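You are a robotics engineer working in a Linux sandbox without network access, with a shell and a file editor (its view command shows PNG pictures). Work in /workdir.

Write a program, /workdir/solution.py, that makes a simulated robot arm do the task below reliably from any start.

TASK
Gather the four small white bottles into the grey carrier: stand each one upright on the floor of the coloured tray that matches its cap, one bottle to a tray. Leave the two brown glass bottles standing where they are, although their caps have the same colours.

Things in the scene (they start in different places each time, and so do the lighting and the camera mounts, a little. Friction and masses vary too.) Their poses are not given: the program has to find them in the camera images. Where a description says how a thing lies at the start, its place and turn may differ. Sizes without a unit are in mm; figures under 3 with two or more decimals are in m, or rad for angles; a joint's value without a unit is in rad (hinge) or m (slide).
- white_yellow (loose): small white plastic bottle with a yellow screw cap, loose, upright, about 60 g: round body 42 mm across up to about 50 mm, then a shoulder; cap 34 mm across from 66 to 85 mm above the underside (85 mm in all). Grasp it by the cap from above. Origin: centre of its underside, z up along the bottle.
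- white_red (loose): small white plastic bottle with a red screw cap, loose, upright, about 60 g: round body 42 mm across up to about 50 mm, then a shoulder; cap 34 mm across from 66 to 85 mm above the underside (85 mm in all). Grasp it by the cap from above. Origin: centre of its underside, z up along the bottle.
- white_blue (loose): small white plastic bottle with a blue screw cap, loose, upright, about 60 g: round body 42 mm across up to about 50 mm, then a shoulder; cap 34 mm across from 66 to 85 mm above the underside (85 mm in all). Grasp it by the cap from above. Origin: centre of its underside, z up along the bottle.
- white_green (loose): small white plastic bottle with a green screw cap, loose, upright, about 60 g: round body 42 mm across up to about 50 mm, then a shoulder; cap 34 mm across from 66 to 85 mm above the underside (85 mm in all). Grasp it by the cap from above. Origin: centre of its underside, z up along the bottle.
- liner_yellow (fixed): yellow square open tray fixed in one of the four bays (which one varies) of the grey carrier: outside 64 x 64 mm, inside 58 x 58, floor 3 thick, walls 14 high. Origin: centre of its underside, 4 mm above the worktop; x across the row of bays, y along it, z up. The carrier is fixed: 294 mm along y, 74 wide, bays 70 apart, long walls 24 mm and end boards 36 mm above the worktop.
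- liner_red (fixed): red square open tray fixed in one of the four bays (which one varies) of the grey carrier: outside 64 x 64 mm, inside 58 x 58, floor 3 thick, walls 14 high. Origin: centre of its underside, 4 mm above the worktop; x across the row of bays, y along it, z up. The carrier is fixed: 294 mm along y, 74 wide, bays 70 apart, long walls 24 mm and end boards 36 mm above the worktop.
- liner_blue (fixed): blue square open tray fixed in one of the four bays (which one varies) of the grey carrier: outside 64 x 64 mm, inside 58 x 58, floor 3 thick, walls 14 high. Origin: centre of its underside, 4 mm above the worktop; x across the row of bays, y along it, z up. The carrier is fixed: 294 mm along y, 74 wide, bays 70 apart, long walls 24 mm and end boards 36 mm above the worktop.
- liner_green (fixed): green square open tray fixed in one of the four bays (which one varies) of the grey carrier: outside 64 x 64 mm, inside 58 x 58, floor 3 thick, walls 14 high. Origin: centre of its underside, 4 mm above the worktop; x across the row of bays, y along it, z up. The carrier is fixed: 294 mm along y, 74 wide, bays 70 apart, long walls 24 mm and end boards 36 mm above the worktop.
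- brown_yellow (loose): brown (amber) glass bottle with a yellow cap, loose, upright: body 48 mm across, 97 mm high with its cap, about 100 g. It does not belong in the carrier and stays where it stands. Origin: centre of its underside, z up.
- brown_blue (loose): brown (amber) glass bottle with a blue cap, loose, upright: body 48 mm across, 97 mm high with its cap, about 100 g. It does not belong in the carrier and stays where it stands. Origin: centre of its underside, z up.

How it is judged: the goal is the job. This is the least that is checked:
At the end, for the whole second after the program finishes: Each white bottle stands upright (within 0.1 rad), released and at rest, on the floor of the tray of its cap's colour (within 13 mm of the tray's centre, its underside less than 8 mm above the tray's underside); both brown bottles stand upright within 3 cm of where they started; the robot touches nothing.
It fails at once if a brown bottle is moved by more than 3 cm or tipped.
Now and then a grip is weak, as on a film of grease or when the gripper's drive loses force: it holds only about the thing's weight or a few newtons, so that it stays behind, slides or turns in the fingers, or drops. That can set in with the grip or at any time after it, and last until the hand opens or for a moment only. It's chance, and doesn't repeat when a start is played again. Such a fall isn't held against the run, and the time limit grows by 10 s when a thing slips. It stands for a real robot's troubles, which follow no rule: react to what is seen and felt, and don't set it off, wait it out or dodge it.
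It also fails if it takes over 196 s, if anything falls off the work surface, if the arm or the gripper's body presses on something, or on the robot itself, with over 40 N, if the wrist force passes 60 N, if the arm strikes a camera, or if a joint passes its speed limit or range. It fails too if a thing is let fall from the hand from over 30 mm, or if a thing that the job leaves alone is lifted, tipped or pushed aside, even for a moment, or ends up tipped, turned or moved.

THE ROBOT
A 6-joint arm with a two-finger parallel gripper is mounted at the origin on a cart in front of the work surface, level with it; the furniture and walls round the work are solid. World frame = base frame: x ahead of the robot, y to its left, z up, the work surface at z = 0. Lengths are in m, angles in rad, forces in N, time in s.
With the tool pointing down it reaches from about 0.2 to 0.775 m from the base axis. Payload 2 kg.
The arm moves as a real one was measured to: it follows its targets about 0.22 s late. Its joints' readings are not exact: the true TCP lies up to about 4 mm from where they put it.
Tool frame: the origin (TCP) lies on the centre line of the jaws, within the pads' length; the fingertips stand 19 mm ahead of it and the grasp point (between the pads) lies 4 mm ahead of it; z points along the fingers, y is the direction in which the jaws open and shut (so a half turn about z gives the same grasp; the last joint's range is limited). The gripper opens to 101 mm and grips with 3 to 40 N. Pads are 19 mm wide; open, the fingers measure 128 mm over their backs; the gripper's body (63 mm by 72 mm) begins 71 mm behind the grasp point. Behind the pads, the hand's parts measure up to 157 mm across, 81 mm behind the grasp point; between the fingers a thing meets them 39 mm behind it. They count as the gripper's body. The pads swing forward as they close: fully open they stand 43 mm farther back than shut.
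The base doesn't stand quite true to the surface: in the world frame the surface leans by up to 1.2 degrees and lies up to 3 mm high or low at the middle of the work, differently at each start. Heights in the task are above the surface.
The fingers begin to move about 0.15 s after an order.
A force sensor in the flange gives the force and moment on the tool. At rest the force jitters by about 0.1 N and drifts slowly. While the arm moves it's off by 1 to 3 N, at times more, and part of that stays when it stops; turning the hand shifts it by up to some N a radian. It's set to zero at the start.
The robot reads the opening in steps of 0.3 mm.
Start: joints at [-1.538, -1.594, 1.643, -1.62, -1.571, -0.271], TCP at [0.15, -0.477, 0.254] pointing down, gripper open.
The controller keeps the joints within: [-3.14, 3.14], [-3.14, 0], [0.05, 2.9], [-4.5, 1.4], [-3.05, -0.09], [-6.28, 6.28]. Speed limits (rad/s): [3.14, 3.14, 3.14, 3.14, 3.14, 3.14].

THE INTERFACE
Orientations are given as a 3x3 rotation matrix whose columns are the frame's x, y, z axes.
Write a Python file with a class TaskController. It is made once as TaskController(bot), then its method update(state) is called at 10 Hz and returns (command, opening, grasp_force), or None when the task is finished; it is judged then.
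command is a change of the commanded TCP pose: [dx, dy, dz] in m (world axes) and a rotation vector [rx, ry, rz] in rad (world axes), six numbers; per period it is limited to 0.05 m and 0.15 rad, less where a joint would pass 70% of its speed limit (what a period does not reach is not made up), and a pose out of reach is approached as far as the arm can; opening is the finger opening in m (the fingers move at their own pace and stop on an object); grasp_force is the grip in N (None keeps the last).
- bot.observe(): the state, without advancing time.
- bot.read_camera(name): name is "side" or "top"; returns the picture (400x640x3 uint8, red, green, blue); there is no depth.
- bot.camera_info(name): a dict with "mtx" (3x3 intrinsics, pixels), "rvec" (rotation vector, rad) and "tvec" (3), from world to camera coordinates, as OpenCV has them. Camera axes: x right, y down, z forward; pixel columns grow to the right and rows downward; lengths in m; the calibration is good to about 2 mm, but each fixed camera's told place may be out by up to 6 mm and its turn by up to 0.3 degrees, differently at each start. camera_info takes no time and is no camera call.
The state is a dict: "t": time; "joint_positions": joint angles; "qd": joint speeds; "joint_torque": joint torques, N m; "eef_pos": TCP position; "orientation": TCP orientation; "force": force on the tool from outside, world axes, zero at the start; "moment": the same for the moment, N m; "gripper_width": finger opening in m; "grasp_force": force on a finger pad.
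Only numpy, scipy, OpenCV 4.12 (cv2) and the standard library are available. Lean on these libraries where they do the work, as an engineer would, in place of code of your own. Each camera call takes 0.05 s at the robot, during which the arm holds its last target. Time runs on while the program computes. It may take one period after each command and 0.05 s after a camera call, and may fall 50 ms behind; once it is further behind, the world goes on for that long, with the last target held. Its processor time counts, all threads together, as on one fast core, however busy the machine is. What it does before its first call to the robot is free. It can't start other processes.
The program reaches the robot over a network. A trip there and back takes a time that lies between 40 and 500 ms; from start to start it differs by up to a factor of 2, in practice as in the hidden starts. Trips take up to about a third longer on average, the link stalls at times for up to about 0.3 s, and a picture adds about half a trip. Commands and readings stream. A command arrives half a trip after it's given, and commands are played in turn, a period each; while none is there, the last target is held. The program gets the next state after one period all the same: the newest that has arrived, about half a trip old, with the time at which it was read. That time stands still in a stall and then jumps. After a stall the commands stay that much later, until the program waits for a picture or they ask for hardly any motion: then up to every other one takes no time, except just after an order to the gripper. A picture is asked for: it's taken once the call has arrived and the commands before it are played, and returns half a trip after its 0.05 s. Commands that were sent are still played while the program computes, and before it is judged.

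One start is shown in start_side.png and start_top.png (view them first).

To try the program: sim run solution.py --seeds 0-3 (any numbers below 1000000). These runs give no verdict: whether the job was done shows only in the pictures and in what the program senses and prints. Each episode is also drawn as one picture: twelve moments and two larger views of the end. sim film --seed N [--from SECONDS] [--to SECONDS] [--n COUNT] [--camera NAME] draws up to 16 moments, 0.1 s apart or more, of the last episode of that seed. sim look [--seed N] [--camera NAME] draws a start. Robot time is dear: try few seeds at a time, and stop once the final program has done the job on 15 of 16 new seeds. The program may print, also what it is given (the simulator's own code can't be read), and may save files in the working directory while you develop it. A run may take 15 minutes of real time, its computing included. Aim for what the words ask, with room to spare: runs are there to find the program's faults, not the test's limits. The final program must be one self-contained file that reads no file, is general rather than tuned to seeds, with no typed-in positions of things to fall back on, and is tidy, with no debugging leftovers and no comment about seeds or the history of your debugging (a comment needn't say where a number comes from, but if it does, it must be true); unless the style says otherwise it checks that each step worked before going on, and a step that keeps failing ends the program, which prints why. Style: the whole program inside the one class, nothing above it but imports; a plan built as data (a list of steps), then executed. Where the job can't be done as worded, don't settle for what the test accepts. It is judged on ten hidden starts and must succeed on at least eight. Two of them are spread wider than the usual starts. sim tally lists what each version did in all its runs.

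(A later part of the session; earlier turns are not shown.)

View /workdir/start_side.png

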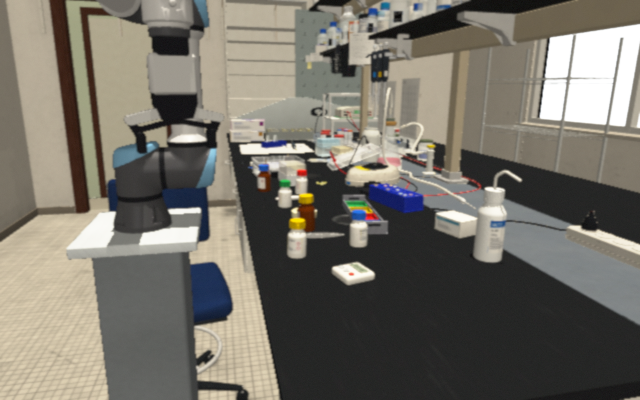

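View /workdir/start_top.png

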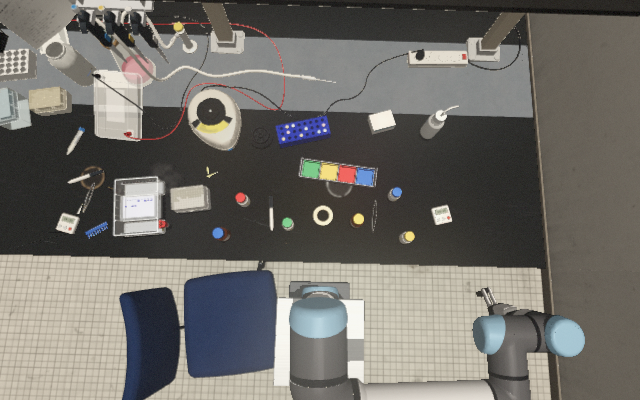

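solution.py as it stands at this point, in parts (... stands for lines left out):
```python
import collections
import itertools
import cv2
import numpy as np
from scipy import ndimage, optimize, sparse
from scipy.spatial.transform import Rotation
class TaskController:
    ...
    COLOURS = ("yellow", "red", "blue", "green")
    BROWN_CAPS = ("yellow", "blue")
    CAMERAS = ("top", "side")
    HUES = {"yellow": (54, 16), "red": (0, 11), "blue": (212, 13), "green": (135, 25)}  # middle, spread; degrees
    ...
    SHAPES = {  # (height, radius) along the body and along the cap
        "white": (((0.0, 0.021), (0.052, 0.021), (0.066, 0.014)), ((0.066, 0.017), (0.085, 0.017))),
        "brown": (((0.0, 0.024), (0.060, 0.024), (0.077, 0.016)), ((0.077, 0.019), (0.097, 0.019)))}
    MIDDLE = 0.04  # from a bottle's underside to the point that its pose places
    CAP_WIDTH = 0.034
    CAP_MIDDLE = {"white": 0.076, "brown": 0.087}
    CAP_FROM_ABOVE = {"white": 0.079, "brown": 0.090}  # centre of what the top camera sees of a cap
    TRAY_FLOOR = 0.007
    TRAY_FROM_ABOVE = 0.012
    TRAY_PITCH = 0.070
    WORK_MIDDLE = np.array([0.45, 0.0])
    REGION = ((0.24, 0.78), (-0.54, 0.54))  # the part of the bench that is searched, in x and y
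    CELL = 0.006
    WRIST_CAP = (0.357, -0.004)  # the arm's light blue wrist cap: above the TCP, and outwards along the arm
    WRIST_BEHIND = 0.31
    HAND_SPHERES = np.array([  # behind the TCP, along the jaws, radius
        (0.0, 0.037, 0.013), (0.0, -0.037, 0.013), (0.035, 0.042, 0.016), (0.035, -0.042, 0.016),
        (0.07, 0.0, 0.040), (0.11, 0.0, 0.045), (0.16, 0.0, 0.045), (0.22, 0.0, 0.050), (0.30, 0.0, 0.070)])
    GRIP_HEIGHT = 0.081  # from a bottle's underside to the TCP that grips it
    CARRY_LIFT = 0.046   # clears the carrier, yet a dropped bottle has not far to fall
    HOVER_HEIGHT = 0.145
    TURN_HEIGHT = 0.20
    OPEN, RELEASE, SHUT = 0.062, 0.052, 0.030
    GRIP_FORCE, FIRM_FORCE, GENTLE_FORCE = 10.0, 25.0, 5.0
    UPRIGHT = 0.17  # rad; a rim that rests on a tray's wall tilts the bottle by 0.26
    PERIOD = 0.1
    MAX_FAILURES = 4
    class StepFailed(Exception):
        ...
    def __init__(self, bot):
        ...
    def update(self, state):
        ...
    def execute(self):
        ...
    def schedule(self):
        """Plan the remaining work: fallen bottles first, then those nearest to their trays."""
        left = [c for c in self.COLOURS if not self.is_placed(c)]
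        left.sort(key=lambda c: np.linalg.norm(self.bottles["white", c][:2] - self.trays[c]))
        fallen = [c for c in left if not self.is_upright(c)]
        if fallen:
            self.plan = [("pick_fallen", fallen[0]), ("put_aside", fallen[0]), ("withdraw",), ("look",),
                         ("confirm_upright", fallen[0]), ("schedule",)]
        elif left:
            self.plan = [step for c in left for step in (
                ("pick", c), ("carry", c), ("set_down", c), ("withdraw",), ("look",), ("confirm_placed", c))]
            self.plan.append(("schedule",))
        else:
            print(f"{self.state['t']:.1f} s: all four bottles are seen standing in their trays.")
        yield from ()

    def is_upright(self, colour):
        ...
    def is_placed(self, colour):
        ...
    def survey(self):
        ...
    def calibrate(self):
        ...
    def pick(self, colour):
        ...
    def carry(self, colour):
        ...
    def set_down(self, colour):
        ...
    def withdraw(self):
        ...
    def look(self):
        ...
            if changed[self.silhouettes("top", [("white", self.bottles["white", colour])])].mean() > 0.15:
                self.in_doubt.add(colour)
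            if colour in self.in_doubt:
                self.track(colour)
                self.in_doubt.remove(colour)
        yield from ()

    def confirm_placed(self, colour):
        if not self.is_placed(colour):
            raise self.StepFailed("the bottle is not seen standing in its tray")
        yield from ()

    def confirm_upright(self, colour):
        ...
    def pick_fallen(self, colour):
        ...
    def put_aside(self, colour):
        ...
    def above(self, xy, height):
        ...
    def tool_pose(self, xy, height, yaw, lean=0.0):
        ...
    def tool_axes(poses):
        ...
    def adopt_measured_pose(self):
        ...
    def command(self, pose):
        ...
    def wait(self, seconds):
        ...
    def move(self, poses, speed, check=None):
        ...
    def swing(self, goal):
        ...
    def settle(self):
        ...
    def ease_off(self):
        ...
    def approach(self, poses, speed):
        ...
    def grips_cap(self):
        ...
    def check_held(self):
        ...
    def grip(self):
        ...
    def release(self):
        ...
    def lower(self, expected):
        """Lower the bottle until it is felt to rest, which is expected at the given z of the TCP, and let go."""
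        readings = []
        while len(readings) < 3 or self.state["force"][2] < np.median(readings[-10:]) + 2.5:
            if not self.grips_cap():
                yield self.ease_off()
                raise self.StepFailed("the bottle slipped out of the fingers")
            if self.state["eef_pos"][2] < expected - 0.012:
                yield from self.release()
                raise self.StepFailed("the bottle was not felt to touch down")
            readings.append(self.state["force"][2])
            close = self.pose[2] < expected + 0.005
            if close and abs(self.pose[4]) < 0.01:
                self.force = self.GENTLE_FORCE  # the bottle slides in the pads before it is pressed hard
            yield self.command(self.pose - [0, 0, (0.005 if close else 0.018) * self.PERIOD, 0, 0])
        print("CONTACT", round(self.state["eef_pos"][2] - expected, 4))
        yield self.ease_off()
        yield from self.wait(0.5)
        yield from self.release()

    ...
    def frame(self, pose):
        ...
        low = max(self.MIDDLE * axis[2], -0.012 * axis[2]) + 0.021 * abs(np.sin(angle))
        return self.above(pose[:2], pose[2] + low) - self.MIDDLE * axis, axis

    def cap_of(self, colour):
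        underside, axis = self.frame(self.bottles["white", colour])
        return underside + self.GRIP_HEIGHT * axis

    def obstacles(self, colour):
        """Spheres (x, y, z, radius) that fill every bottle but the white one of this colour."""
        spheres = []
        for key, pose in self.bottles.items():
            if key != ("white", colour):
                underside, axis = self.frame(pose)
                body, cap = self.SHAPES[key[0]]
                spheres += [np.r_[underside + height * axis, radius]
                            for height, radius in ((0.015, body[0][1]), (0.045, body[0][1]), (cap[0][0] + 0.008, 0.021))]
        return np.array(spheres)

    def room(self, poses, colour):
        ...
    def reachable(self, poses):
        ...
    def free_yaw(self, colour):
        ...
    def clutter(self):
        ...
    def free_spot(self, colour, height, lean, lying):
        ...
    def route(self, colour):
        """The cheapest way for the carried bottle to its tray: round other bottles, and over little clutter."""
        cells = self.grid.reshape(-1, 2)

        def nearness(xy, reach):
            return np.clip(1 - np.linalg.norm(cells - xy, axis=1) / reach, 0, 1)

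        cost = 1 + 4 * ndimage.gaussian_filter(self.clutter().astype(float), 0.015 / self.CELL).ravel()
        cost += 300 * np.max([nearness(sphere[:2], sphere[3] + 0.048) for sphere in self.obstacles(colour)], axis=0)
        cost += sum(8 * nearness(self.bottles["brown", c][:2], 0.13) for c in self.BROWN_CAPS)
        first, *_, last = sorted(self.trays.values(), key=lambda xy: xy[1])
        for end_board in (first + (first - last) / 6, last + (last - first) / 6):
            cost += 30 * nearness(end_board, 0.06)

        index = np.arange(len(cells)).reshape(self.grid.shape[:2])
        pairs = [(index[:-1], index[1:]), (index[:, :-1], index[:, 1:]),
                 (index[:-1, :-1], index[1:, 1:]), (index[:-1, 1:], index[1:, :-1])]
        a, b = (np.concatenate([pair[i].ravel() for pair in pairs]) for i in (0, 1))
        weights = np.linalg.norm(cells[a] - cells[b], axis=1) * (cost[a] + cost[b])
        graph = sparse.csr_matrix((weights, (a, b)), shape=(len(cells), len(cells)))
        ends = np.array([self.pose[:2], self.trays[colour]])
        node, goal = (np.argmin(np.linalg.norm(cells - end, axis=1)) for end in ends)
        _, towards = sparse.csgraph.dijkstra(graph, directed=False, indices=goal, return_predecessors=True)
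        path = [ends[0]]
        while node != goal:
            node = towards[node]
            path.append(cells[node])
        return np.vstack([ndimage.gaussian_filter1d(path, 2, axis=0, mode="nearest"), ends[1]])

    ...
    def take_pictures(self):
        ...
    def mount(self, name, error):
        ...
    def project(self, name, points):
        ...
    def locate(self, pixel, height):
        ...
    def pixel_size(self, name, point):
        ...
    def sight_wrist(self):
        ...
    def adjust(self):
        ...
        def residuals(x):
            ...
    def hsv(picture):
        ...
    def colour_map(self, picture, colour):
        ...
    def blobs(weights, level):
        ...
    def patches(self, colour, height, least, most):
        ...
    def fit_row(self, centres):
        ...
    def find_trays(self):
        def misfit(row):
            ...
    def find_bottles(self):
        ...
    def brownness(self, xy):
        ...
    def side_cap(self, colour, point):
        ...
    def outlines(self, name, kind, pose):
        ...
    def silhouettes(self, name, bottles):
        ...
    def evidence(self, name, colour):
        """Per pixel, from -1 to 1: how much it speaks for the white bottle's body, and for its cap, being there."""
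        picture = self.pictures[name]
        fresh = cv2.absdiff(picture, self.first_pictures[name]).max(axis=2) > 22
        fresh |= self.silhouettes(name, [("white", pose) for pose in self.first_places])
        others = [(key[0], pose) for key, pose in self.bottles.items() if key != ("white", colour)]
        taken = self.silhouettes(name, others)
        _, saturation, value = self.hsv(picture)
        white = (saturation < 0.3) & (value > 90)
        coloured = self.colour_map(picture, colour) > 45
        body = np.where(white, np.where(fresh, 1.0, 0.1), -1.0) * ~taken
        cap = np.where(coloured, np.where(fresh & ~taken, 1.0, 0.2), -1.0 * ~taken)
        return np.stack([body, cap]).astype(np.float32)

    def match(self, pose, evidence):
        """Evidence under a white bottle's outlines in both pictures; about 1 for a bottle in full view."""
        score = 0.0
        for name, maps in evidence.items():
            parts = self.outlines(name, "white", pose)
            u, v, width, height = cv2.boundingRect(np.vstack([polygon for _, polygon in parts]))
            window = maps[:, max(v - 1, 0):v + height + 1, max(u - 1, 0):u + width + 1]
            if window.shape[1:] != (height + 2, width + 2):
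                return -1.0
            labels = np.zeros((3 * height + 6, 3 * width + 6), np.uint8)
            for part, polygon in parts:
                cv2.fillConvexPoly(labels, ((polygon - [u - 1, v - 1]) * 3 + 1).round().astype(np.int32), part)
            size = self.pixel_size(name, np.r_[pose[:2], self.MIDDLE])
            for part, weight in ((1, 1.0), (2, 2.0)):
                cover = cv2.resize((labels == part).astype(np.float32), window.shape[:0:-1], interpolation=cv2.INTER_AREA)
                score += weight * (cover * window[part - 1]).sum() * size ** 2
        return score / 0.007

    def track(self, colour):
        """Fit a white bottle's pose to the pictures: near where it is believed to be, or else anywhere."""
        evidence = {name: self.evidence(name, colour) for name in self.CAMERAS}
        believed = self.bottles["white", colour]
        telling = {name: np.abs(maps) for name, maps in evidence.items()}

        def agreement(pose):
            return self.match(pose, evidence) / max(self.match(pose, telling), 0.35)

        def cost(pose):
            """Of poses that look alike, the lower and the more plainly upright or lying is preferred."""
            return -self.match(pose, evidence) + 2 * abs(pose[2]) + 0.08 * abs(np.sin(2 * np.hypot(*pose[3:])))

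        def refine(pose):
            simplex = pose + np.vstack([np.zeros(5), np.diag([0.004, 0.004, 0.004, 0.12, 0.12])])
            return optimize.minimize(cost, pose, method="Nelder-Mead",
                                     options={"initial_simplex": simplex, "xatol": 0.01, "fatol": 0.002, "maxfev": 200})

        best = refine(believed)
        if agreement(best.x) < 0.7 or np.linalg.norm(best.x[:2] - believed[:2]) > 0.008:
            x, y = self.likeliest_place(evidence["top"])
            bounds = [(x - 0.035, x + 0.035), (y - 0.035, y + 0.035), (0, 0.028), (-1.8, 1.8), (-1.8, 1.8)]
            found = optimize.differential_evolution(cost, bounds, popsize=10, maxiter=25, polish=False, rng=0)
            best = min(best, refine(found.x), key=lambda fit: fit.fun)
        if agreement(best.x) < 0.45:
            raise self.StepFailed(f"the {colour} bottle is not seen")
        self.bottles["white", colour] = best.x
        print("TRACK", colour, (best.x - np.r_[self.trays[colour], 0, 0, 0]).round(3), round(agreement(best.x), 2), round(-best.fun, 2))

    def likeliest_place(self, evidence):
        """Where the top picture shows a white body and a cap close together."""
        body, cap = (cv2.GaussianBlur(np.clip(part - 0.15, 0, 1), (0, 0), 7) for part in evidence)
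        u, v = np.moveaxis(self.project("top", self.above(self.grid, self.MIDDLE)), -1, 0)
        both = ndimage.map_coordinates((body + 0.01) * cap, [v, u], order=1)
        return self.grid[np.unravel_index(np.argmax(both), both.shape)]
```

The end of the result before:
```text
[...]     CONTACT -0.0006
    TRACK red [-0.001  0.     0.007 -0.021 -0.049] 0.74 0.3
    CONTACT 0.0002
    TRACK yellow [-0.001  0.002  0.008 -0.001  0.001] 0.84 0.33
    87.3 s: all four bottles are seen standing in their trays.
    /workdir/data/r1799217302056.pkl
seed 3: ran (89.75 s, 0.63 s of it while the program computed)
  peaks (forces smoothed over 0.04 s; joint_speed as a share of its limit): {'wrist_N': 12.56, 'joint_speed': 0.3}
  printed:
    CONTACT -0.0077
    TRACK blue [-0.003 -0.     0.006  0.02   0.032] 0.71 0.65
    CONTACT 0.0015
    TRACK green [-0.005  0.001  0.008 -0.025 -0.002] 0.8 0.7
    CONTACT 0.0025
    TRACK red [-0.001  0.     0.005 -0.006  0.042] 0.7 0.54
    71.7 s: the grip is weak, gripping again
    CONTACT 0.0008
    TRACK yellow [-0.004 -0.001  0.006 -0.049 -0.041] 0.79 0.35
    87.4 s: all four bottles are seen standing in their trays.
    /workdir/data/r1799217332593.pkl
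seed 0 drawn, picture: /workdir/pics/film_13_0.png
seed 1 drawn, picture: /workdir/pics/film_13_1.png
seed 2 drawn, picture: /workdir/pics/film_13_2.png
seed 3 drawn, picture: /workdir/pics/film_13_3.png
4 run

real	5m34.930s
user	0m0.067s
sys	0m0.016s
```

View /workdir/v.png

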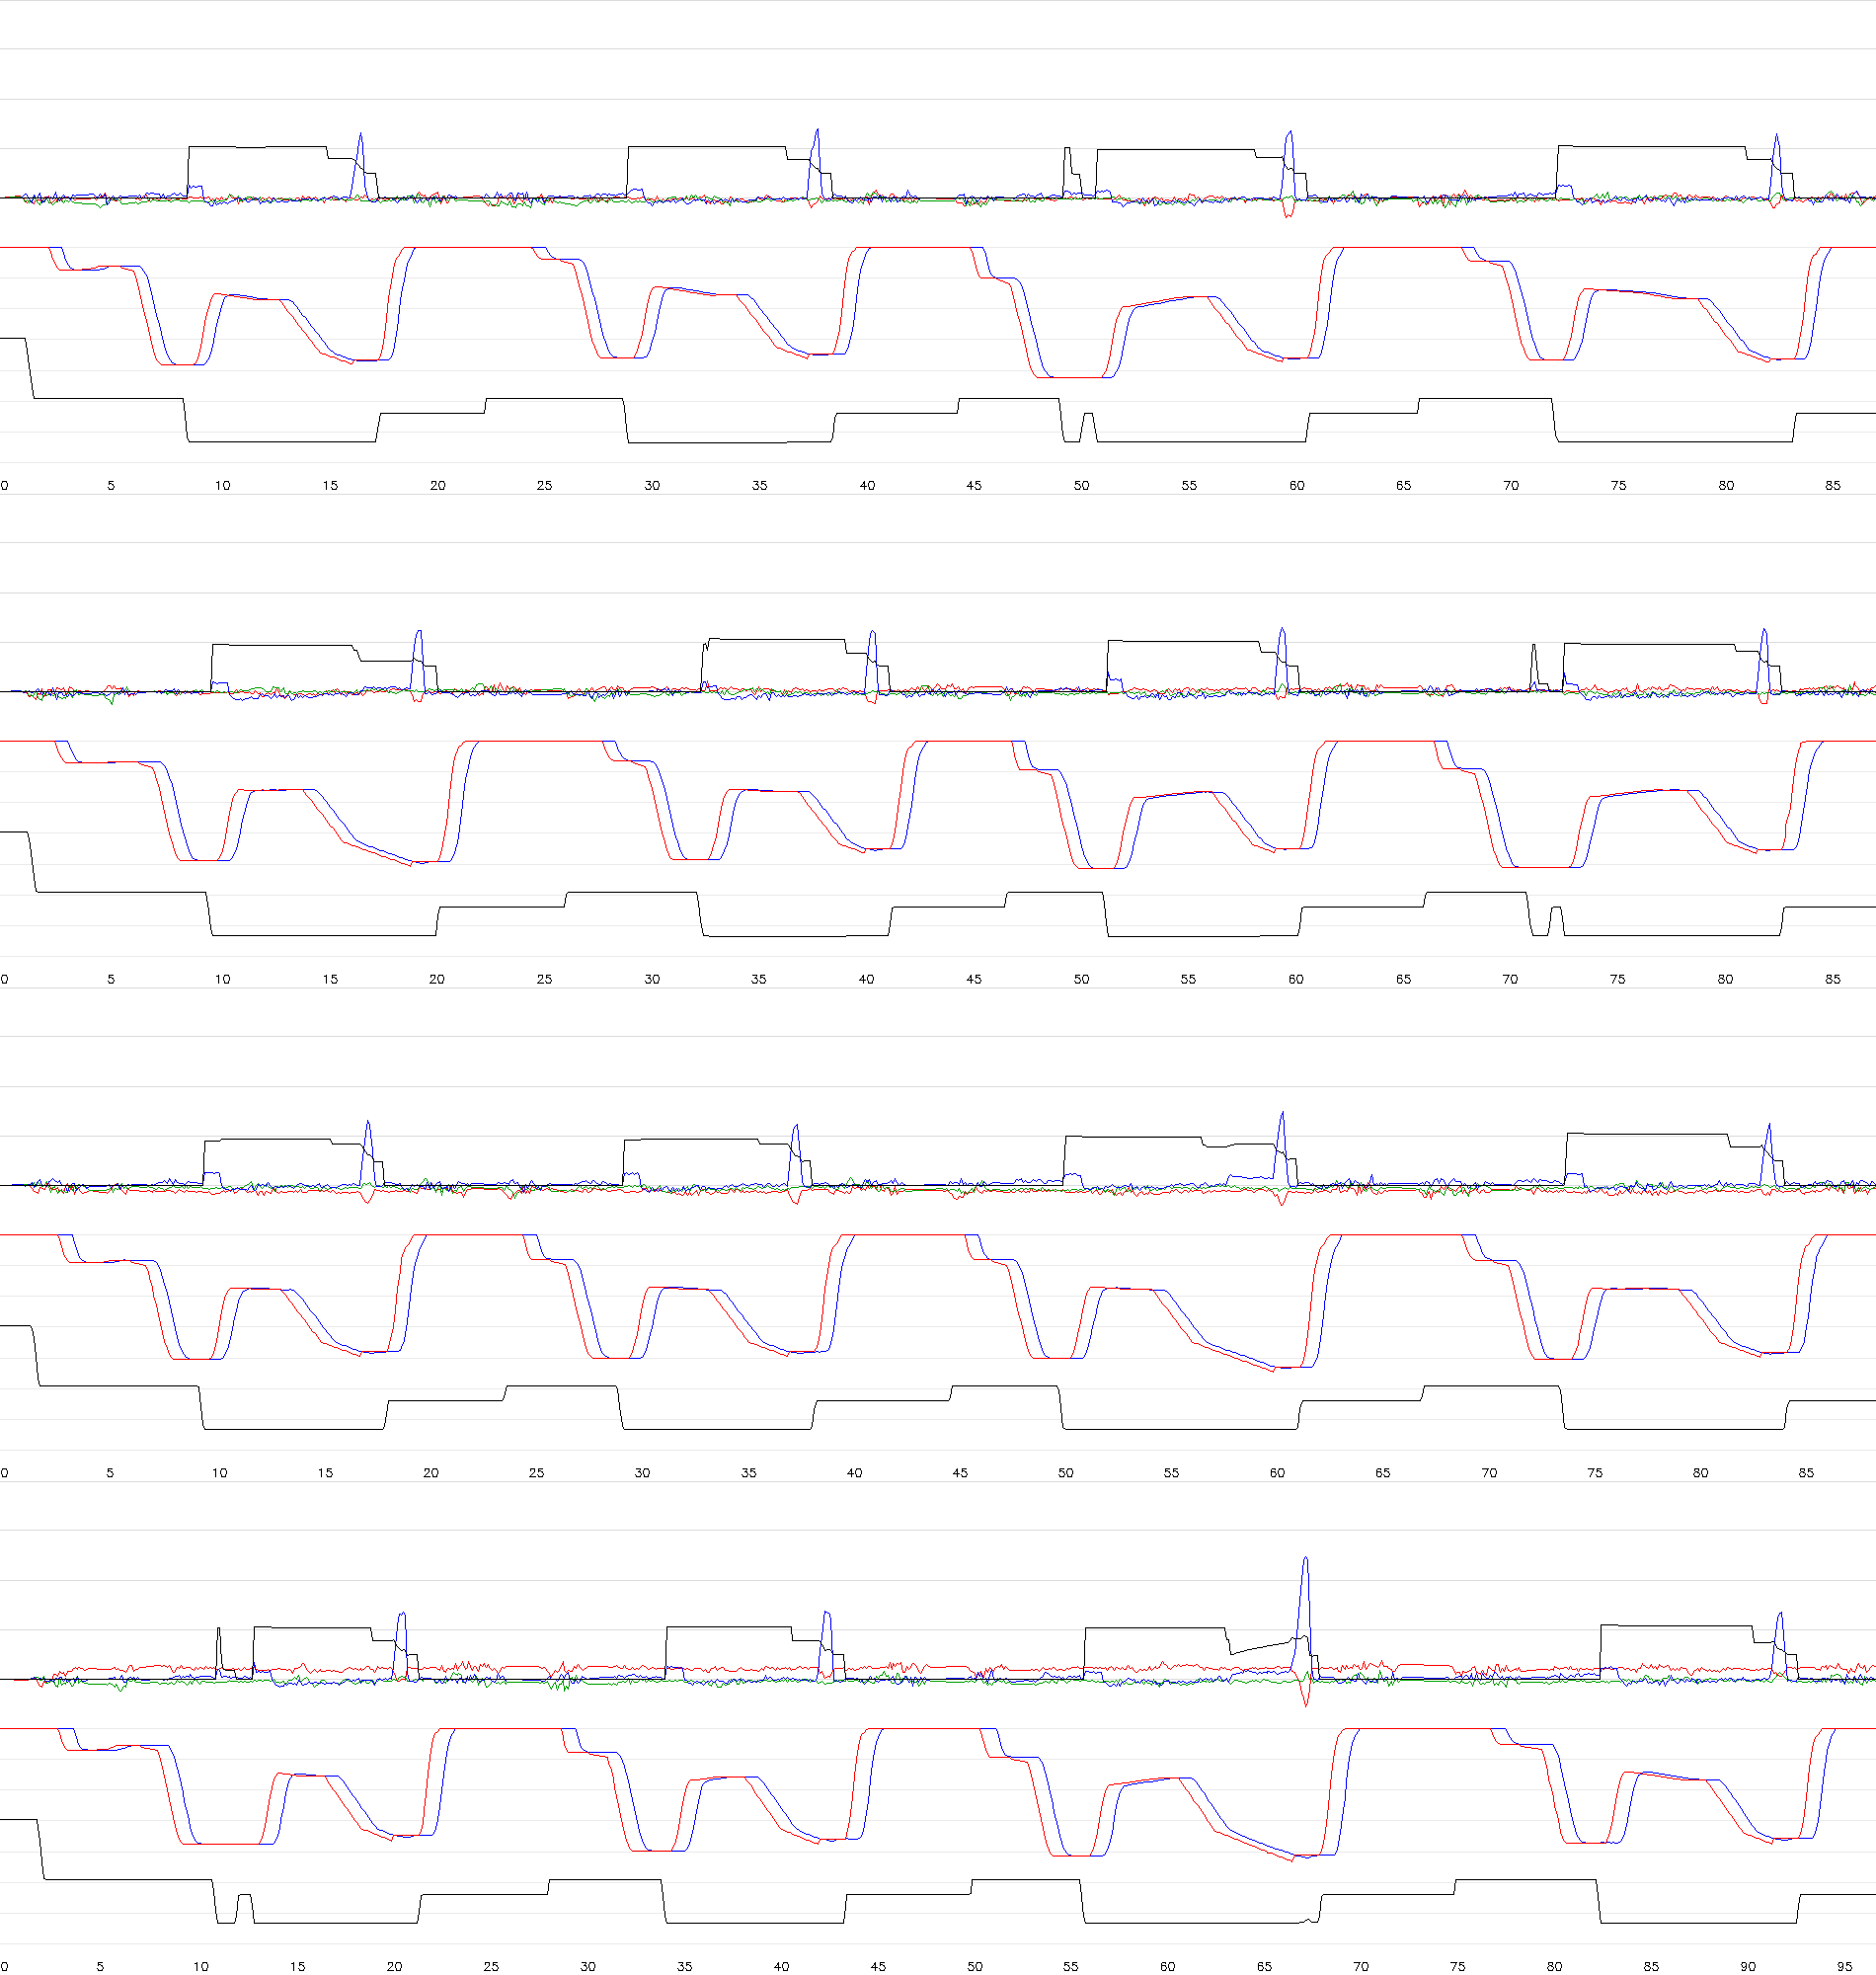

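```bash
cd /workdir; mkdir -p data/b1; mv data/r*.pkl data/b1; cat > off2.py <<'E'
import pickle,glob,cv2,numpy as np,time,sys
from solution import TaskController as T
np.set_printoptions(precision=3,suppress=True,linewidth=200)
class B:
    def __init__(s,d): s.d=d; s.q=[]
    def camera_info(s,n): return s.d['info'][n]
    def read_camera(s,n): return s.q.pop(0)
rows=[]
for f in sorted(glob.glob(sys.argv[1])):
    d=pickle.load(open(f,'rb'));b=B(d);t=T(b);P=d['pics']
    b.q=[P[0][1],P[1][1]];list(t.survey())
    for n,p,st,pos,rot,_ in P[2:]:
        if n=='top' and pos[0]>.2: t.state=st;t.pose=np.r_[pos,0,0];b.q=[p];t.sight_wrist()
    order=sorted(t.COLOURS,key=lambda c:np.linalg.norm(t.bottles['white',c][:2]-t.trays[c]))
    looks=[(P[i-1][1],P[i][1]) for i in range(2,len(P)) if P[i][0]=='side']
    for c,l in zip(order,looks):
        t.bottles['white',c]=np.r_[t.trays[c],.007,0,0];t.in_doubt.add(c);b.q=list(l);list(t.look())
    row=[]
    for n in t.CAMERAS:
        u,v=t.project(n,t.above(t.trays[c],.04)).astype(int);e=t.evidence(n,c)
        for im in (t.pictures[n],np.dstack([e[0],e[0],e[0]])*127+128,np.dstack([e[1],e[1],e[1]])*127+128):
            im=cv2.resize(im[v-25:v+25,u-25:u+25].astype(np.uint8),None,fx=6,fy=6,interpolation=0)
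            for _,poly in t.outlines(n,'white',t.bottles['white',c]): cv2.polylines(im,[((poly-[u-25,v-25])*6+2.5).round().astype(np.int32)],True,(255,0,255))
            row.append(im)
    rows.append(np.hstack(row))
cv2.imwrite('v.png',np.vstack(rows)[...,::-1])
E
python3 off2.py 'data/b1/*' >/dev/null
```

View /workdir/v.png

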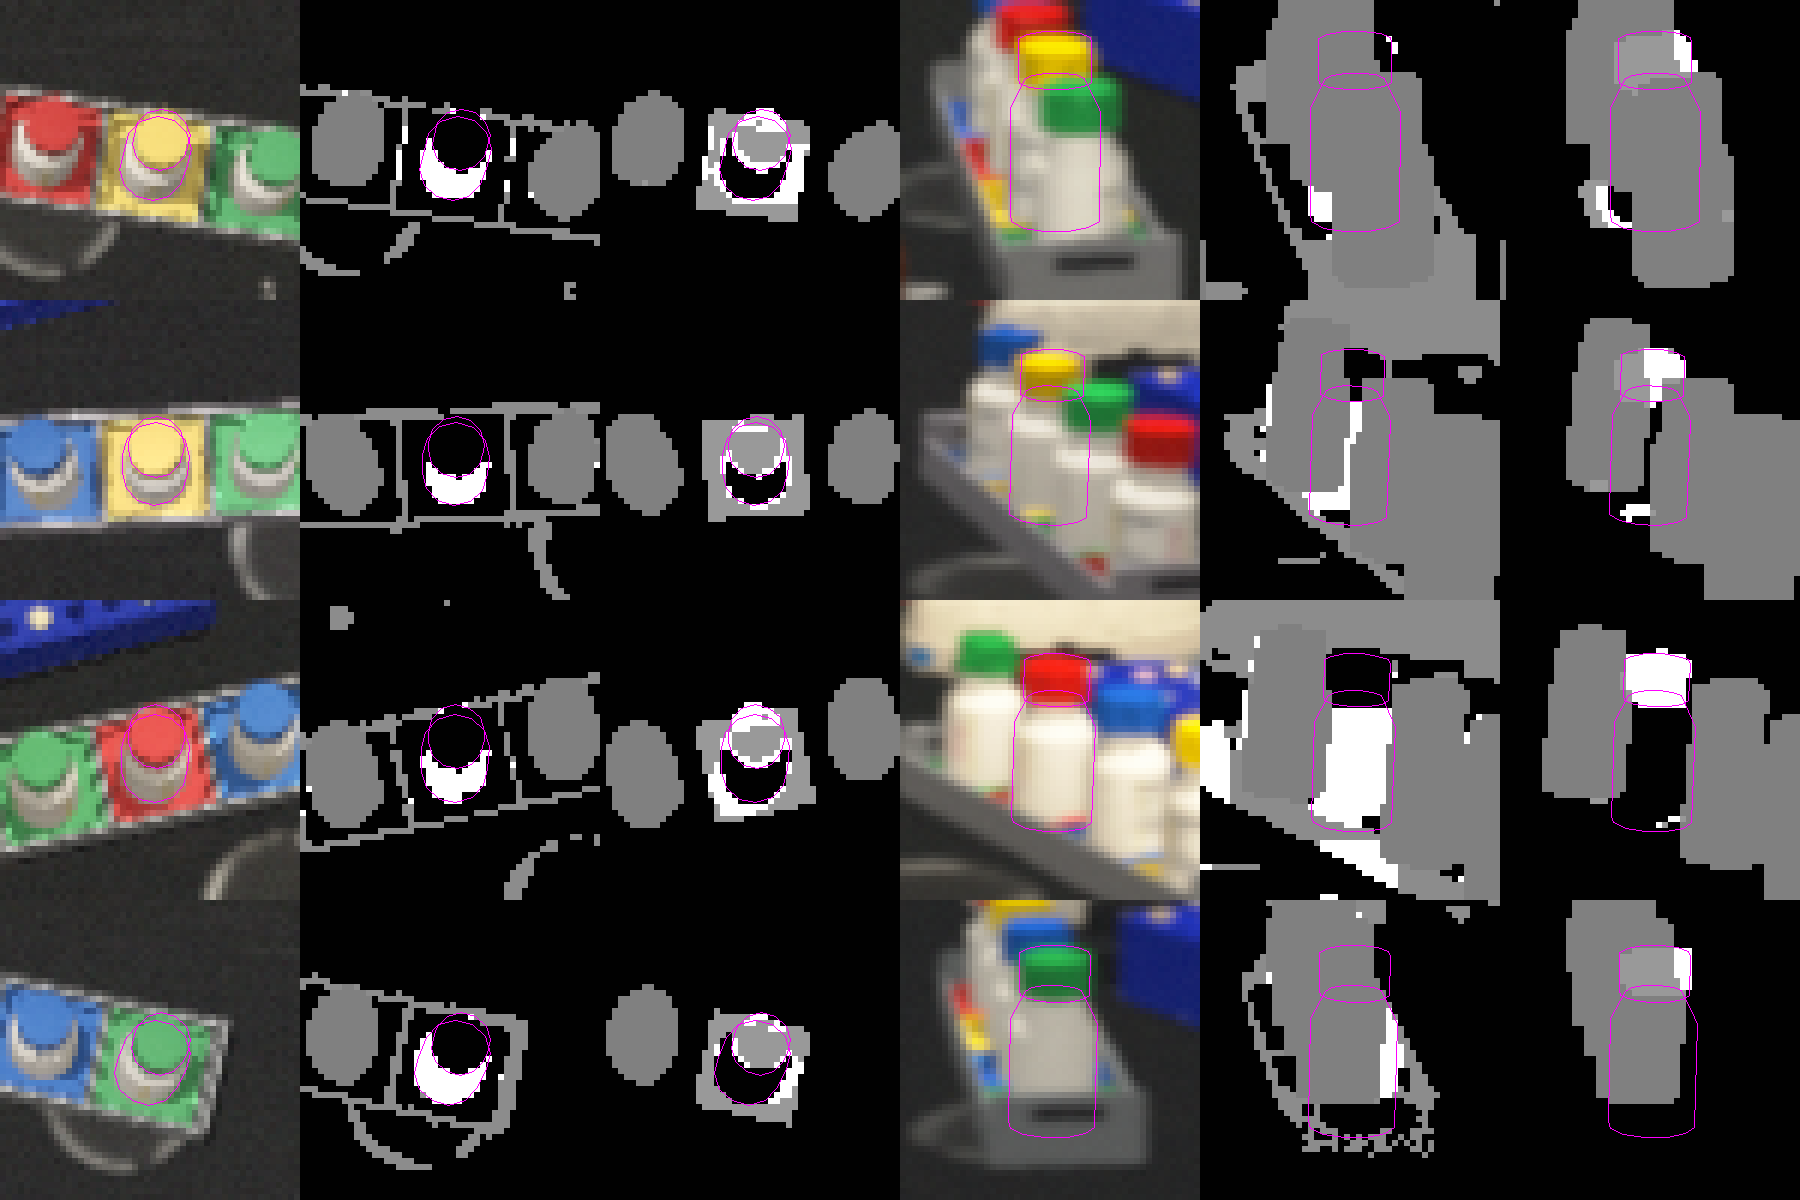

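```bash
cd /workdir; python3 - <<'E'
s=open('solution.py').read()
def rep(a,b,n=1):
    global s
    assert s.count(a)==n,(a,s.count(a)); s=s.replace(a,b)
i=s.index("        picture = self.pictures[name]\n        fresh");j=s.index("    def match(")
s=s[:i]+'''        picture, first = self.pictures[name], self.first_pictures[name]
        unknown_ground = self.silhouettes(name, [("white", pose) for pose in self.first_places])
        taken = self.silhouettes(name, [(key[0], pose) for key, pose in self.bottles.items() if key != ("white", colour)])
        _, saturation, value = self.hsv(picture)
        white = (saturation < 0.3) & (value > 90)
        newly_white = unknown_ground | (cv2.absdiff(picture, first).max(axis=2) > 22)
        body = np.where(white, np.where(newly_white, 1.0, 0.1), -1.0) * ~taken
        coloured = self.colour_map(picture, colour) > 45
        newly_coloured = unknown_ground | (self.colour_map(first, colour) < 30)
        cap = np.where(coloured, np.where(newly_coloured, 1.0, 0.5), -1.0 * ~taken)
        if name == "side":  # the carrier's walls may hide the foot of a bottle
            corners = [self.above(end + [side, 0], height)
                       for end in self.carrier_ends() for side in (-0.037, 0.037) for height in (0.0, 0.03)]
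            outline = cv2.convexHull(self.project(name, np.array(corners)).round().astype(np.int32))
            hidden = cv2.fillConvexPoly(np.zeros(body.shape, np.uint8), outline, 1) > 0
            body[hidden] = np.maximum(body[hidden], 0)
        return np.stack([body, cap]).astype(np.float32)

'''+s[j:]
rep('''        first, *_, last = sorted(self.trays.values(), key=lambda xy: xy[1])
        for end_board in (first + (first - last) / 6, last + (last - first) / 6):
            cost += 30 * nearness(end_board, 0.06)
''','''        cost += sum(30 * nearness(end, 0.06) for end in self.carrier_ends())
''')
rep('''    def obstacles(self''','''    def carrier_ends(self):
        first, *_, last = sorted(self.trays.values(), key=lambda xy: xy[1])
        return first + 0.19 * (first - last), last + 0.19 * (last - first)

    def obstacles(self''')
i=s.index("        best = refine(believed)");j=s.index("        if agreement(best.x) < 0.45")
s=s[:i]+'''        best = refine(believed)
        trusted = np.linalg.norm(best.x[:2] - believed[:2]) < 0.008
        for x, y in self.likely_places(evidence["top"]):
            if trusted and agreement(best.x) > 0.7:
                break
            bounds = [(x - 0.035, x + 0.035), (y - 0.035, y + 0.035), (0, 0.028), (-1.8, 1.8), (-1.8, 1.8)]
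            found = optimize.differential_evolution(cost, bounds, popsize=10, maxiter=25, polish=False, rng=0)
            best, trusted = min(best, refine(found.x), key=lambda fit: fit.fun), True
'''+s[j:]
i=s.index("    def likeliest_place")
s=s[:i]+'''    def likely_places(self, evidence):
        """The three places where the top picture best shows a white body and a cap close together."""
        body, cap = (cv2.GaussianBlur(np.clip(part - 0.4, 0, 1), (0, 0), 7) for part in evidence)
        u, v = np.moveaxis(self.project("top", self.above(self.grid, self.MIDDLE)), -1, 0)
        both = ndimage.map_coordinates((body + 0.005) * cap, [v, u], order=1)
        peaks = both == ndimage.maximum_filter(both, 9)
        return self.grid[peaks][np.argsort(-both[peaks])[:3]]
'''
rep('''        """Lower the bottle until it is felt to rest, which is expected at the given z of the TCP, and let go."""''','''        """Lower the bottle until it is felt to rest, and let go.

        Touchdown is expected at the given z of the TCP. A weakly held bottle slides up the pads
        unfelt, so the hand goes only a little past that; the next look shows how the bottle stands.
        """''')
rep('''            if self.state["eef_pos"][2] < expected - 0.012:
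                yield from self.release()
                raise self.StepFailed("the bottle was not felt to touch down")
''','''            if self.state["eef_pos"][2] < expected - 0.004:
                print(f"{self.state['t']:.1f} s: no touchdown felt where it was due")
                break
''')
open('solution.py','w').write(s)
E
python3 off2.py 'data/b1/*'; python3 off.py
cat > tip.py <<'E'

_B2=TaskController
class TaskController(_B2):
    def schedule(s):
        if not hasattr(s,'victim'):
            best=[]
            want=(int(abs(s.trays['red'][0])*1e5)%4)*np.pi/2+0.3
            d=np.array([np.cos(want),np.sin(want)])
            for c in s.COLOURS:
                p=s.bottles['white',c][:2]; o=s.obstacles(c)[:,:2]
                gap=min(np.linalg.norm(o-(p+k*d),axis=1).min() for k in (-.04,0,.05,.1))
                best.append((min(gap,.12)-(abs(p+.1*d-[.47,0])>[.14,.38]).any(),c))
            s.victim=max(best)[1]; print('tip',s.victim,want,s.bottles['white',s.victim])
            s.plan=[('tip',s.victim,d),('withdraw',),('look',),('schedule',)]; return
        if s.is_placed(s.victim): print('RECOVERED',s.state['t']); return
        yield from super().schedule()
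        s.plan=[p for p in s.plan if len(p)==1 or p[1]==s.victim]
        k=[i for i,p in enumerate(s.plan) if p[0]=='confirm_placed']
        if k: i=[p[0] for p in s.plan].index('pick'); s.plan=s.plan[i:k[0]+1]+[('schedule',)]
        print(round(s.state['t'],1),s.plan)
    def tip(s,c,d):
        p=s.bottles['white',c][:2]; s.opening=0.; s.in_doubt.add(c)
        yaw=np.arctan2(d[1],d[0])%np.pi-np.pi
        yield from s.swing(s.tool_pose(p-.04*d,.15,yaw))
        yield from s.move([s.tool_pose(p-.04*d,.088,yaw),s.tool_pose(p+.03*d,.085,yaw)],.06)
        yield from s.wait(1.)
    def put_aside(s,c):
        print('held',s.pose,s.held_tilt,s.state['joint_positions'].round(2))
        yield from super().put_aside(c)
        print('rest',s.pose,s.state['joint_positions'].round(2))
E
cat solution.py devtail.py tip.py > dev.py; time sim run dev.py --seeds 4-7
```

```text
TRACK green [-0.     0.     0.007  0.003 -0.   ] 0.81 0.69
TRACK blue [-0.002  0.001  0.005  0.052  0.016] 0.76 0.68
TRACK red [-0.001 -0.     0.006  0.004 -0.032] 0.86 0.49
TRACK yellow [-0.001  0.002  0.008 -0.002 -0.005] 0.89 0.47
TRACK blue [-0.003  0.002  0.005  0.029  0.041] 0.73 0.67
TRACK green [-0.006 -0.     0.008 -0.019  0.001] 0.85 0.76
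TRACK red [-0.001  0.     0.005 -0.023  0.03 ] 0.81 0.6
TRACK yellow [-0.004 -0.001  0.005 -0.042 -0.032] 0.87 0.48
TRACK yellow [ 0.    -0.     0.003  0.021  0.022] 0.88 0.79
TRACK green [-0.     0.002  0.004  0.051 -0.009] 0.73 0.68
TRACK blue [0.    0.    0.005 0.031 0.014] 0.86 0.79
TRACK red [-0.001 -0.001  0.005  0.012 -0.029] 0.87 0.73
TRACK red [-0.002  0.001  0.004 -0.013 -0.005] 0.87 0.73
TRACK yellow [ 0.    -0.     0.004 -0.042  0.017] 0.93 0.56
TRACK blue [-0.     0.001  0.004  0.001  0.013] 0.87 0.51
TRACK green [-0.002  0.     0.006  0.015 -0.023] 0.82 0.45
survey 0.46514081954956055
TRACK yellow [-0.084  0.003 -0.001 -1.452 -0.652] 0.97 0.97
yellow 2.56
TRACK green [ 0.008 -0.003  0.004  0.058 -0.015] 0.75 0.73
green 2.29
TRACK blue [0.005 0.005 0.005 0.014 0.055] 0.87 0.81
blue 0.21
TRACK red [ 0.     0.017  0.002 -0.14   0.568] 0.9 0.7
TRACK green [0.005 0.002 0.001 0.035 0.008] 0.68 0.47
red 7.87
survey 0.2351217269897461
TRACK red [-0.118 -0.101 -0.    -1.356  0.842] 0.96 0.9
red 1.87
TRACK yellow [ 0.008 -0.     0.004 -0.014  0.001] 0.92 0.83
yellow 0.2
TRACK blue [ 0.006  0.007  0.004 -0.012  0.   ] 0.91 0.53
blue 1.94
TRACK green [-0.005 -0.009  0.013 -0.334 -1.269] 0.93 0.78
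green 1.97
seed 4: ran (72.09 s, 0.56 s of it while the program computed)
  peaks (forces smoothed over 0.04 s; joint_speed as a share of its limit): {'wrist_N': 14.13, 'joint_speed': 0.28}
  printed:
    tip red 5.0123889803846895 [ 0.50207098 -0.10805678  0.          0.          0.        ]
    TRACK red [-0.072 -0.046  0.     1.56  -0.289] 0.95 1.13
    14.1 [('pick_fallen', 'red'), ('put_aside', 'red'), ('withdraw',), ('look',), ('confirm_upright', 'red'), ('schedule',)]
    24.3 s: 'pick_fallen red' failed: the hand met something on the way down
    TRACK red [-0.072 -0.046  0.     1.558 -0.293] 0.95 1.13
    28.5 [('pick_fallen', 'red'), ('put_aside', 'red'), ('withdraw',), ('look',), ('confirm_upright', 'red'), ('schedule',)]
    38.4 s: 'pick_fallen red' failed: the hand met something on the way down
    TRACK red [-0.072 -0.046  0.     1.558 -0.293] 0.95 1.13
    42.6 [('pick_fallen', 'red'), ('put_aside', 'red'), ('withdraw',), ('look',), ('confirm_upright', 'red'), ('schedule',)]
    52.3 s: 'pick_fallen red' failed: the hand met something on the way down
    TRACK red [-0.072 -0.046  0.     1.558 -0.293] 0.95 1.13
    56.5 [('pick_fallen', 'red'), ('put_aside', 'red'), ('withdraw',), ('look',), ('confirm_upright', 'red'), ('schedule',)]
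    66.2 s: 'pick_fallen red' failed: the hand met something on the way down
    Giving up: 'pick_fallen red' keeps failing.
    /workdir/data/r1799217669142.pkl
seed 5: ran (78.41 s, 0.53 s of it while the program computed)
  peaks (forces smoothed over 0.04 s; joint_speed as a share of its limit): {'wrist_N': 59.97, 'joint_speed': 0.38}
  printed:
    tip yellow 3.441592653589793 [0.54537823 0.0445539  0.         0.         0.        ]
    TRACK yellow [-2.05e-01  1.22e-01 -1.00e-03 -1.58e+00 -1.81e-01] 0.93 1.13
    14.3 [('pick_fallen', 'yellow'), ('put_aside', 'yellow'), ('withdraw',), ('look',), ('confirm_upright', 'yellow'), ('schedule',)]
    25.1 s: 'pick_fallen yellow' failed: the fingers closed to 46.2 mm, not on a white bottle's cap
    TRACK yellow [-0.205  0.123 -0.    -1.576 -0.212] 0.92 1.13
    30.2 [('pick_fallen', 'yellow'), ('put_aside', 'yellow'), ('withdraw',), ('look',), ('confirm_upright', 'yellow'), ('schedule',)]
    40.6 s: 'pick_fallen yellow' failed: the fingers closed to 45.1 mm, not on a white bottle's cap
    TRACK yellow [-0.205  0.123 -0.    -1.575 -0.214] 0.93 1.13
    45.7 [('pick_fallen', 'yellow'), ('put_aside', 'yellow'), ('withdraw',), ('look',), ('confirm_upright', 'yellow'), ('schedule',)]
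    56.1 s: 'pick_fallen yellow' failed: the fingers closed to 45.1 mm, not on a white bottle's cap
    TRACK yellow [-0.205  0.123 -0.    -1.575 -0.214] 0.93 1.13
    61.3 [('pick_fallen', 'yellow'), ('put_aside', 'yellow'), ('withdraw',), ('look',), ('confirm_upright', 'yellow'), ('schedule',)]
    71.7 s: 'pick_fallen yellow' failed: the fingers closed to 45.1 mm, not on a white bottle's cap
    Giving up: 'pick_fallen yellow' keeps failing.
    /workdir/data/r1799217659523.pkl
seed 6: ran (92.35 s, 2.08 s of it while the program computed)
  peaks (forces smoothed over 0.04 s; joint_speed as a share of its limit): {'wrist_N': 29.82, 'joint_speed': 0.41}
  printed:
    tip green 3.441592653589793 [ 0.53460942 -0.04295357  0.          0.          0.        ]
    TRACK green [-0.197  0.087 -0.    -1.547 -0.501] 0.86 1.07
    14.7 [('pick_fallen', 'green'), ('put_aside', 'green'), ('withdraw',), ('look',), ('confirm_upright', 'green'), ('schedule',)]
    held [ 0.42177959 -0.07959101  0.02379234 -2.82839766  0.        ] 1.6260681301275022 [-0.5  -1.56  2.25 -2.26 -1.57  2.32]
    CONTACT -0.0006
    rest [ 0.33474531 -0.08658171  0.02570948 -1.96349541 -0.0552718 ] [-0.6  -1.78  2.44 -2.24 -1.62  1.36]
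    TRACK green [-0.308  0.104 -0.    -0.629 -1.494] 0.91 1.0
    39.0 s: 'confirm_upright green' failed: the bottle is not upright yet
    39.0 [('pick_fallen', 'green'), ('put_aside', 'green'), ('withdraw',), ('look',), ('confirm_upright', 'green'), ('schedule',)]
    held [ 0.33437685 -0.08747409  0.02471663 -1.96964315  0.8       ] 0.8207906319320999 [-1.23 -1.55  2.35 -1.73 -1.07  0.57]
    CONTACT 0.0014
    rest [ 0.33001668 -0.14416493  0.08494449 -1.96349541 -0.82079063] [-0.16 -1.53  2.27 -2.07 -2.36  1.91]
    TRACK green [-0.33   0.006  0.001 -0.013  0.016] 0.91 0.93
    67.4 [('pick', 'green'), ('carry', 'green'), ('set_down', 'green'), ('withdraw',), ('look',), ('confirm_placed', 'green'), ('schedule',)]
    CONTACT -0.0025
    TRACK green [-0.     0.001  0.007  0.003  0.031] 0.79 0.68
    RECOVERED 89.525
    /workdir/data/r1799217707414.pkl
seed 7: ran (40.33 s, 0.5 s of it while the program computed)
  peaks (forces smoothed over 0.04 s; joint_speed as a share of its limit): {'wrist_N': 2.1, 'joint_speed': 0.29}
  printed:
    tip yellow 0.3 [ 0.48303509 -0.10179311  0.          0.          0.        ]
    TRACK yellow [-0.104  0.077 -0.001  0.015 -0.01 ] 0.93 0.87
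    15.4 [('pick', 'yellow'), ('carry', 'yellow'), ('set_down', 'yellow'), ('withdraw',), ('look',), ('confirm_placed', 'yellow'), ('schedule',)]
    32.0 s: no touchdown felt where it was due
    CONTACT -0.0042
    TRACK yellow [ 0.002  0.001  0.006 -0.008 -0.013] 0.87 0.58
    RECOVERED 37.3833
    /workdir/data/r1799217626320.pkl
seed 4 drawn, picture: /workdir/pics/film_17_4.png
seed 5 drawn, picture: /workdir/pics/film_17_5.png
seed 6 drawn, picture: /workdir/pics/film_17_6.png
seed 7 drawn, picture: /workdir/pics/film_17_7.png
4 run

real	3m30.214s
user	0m0.064s
sys	0m0.017s
```

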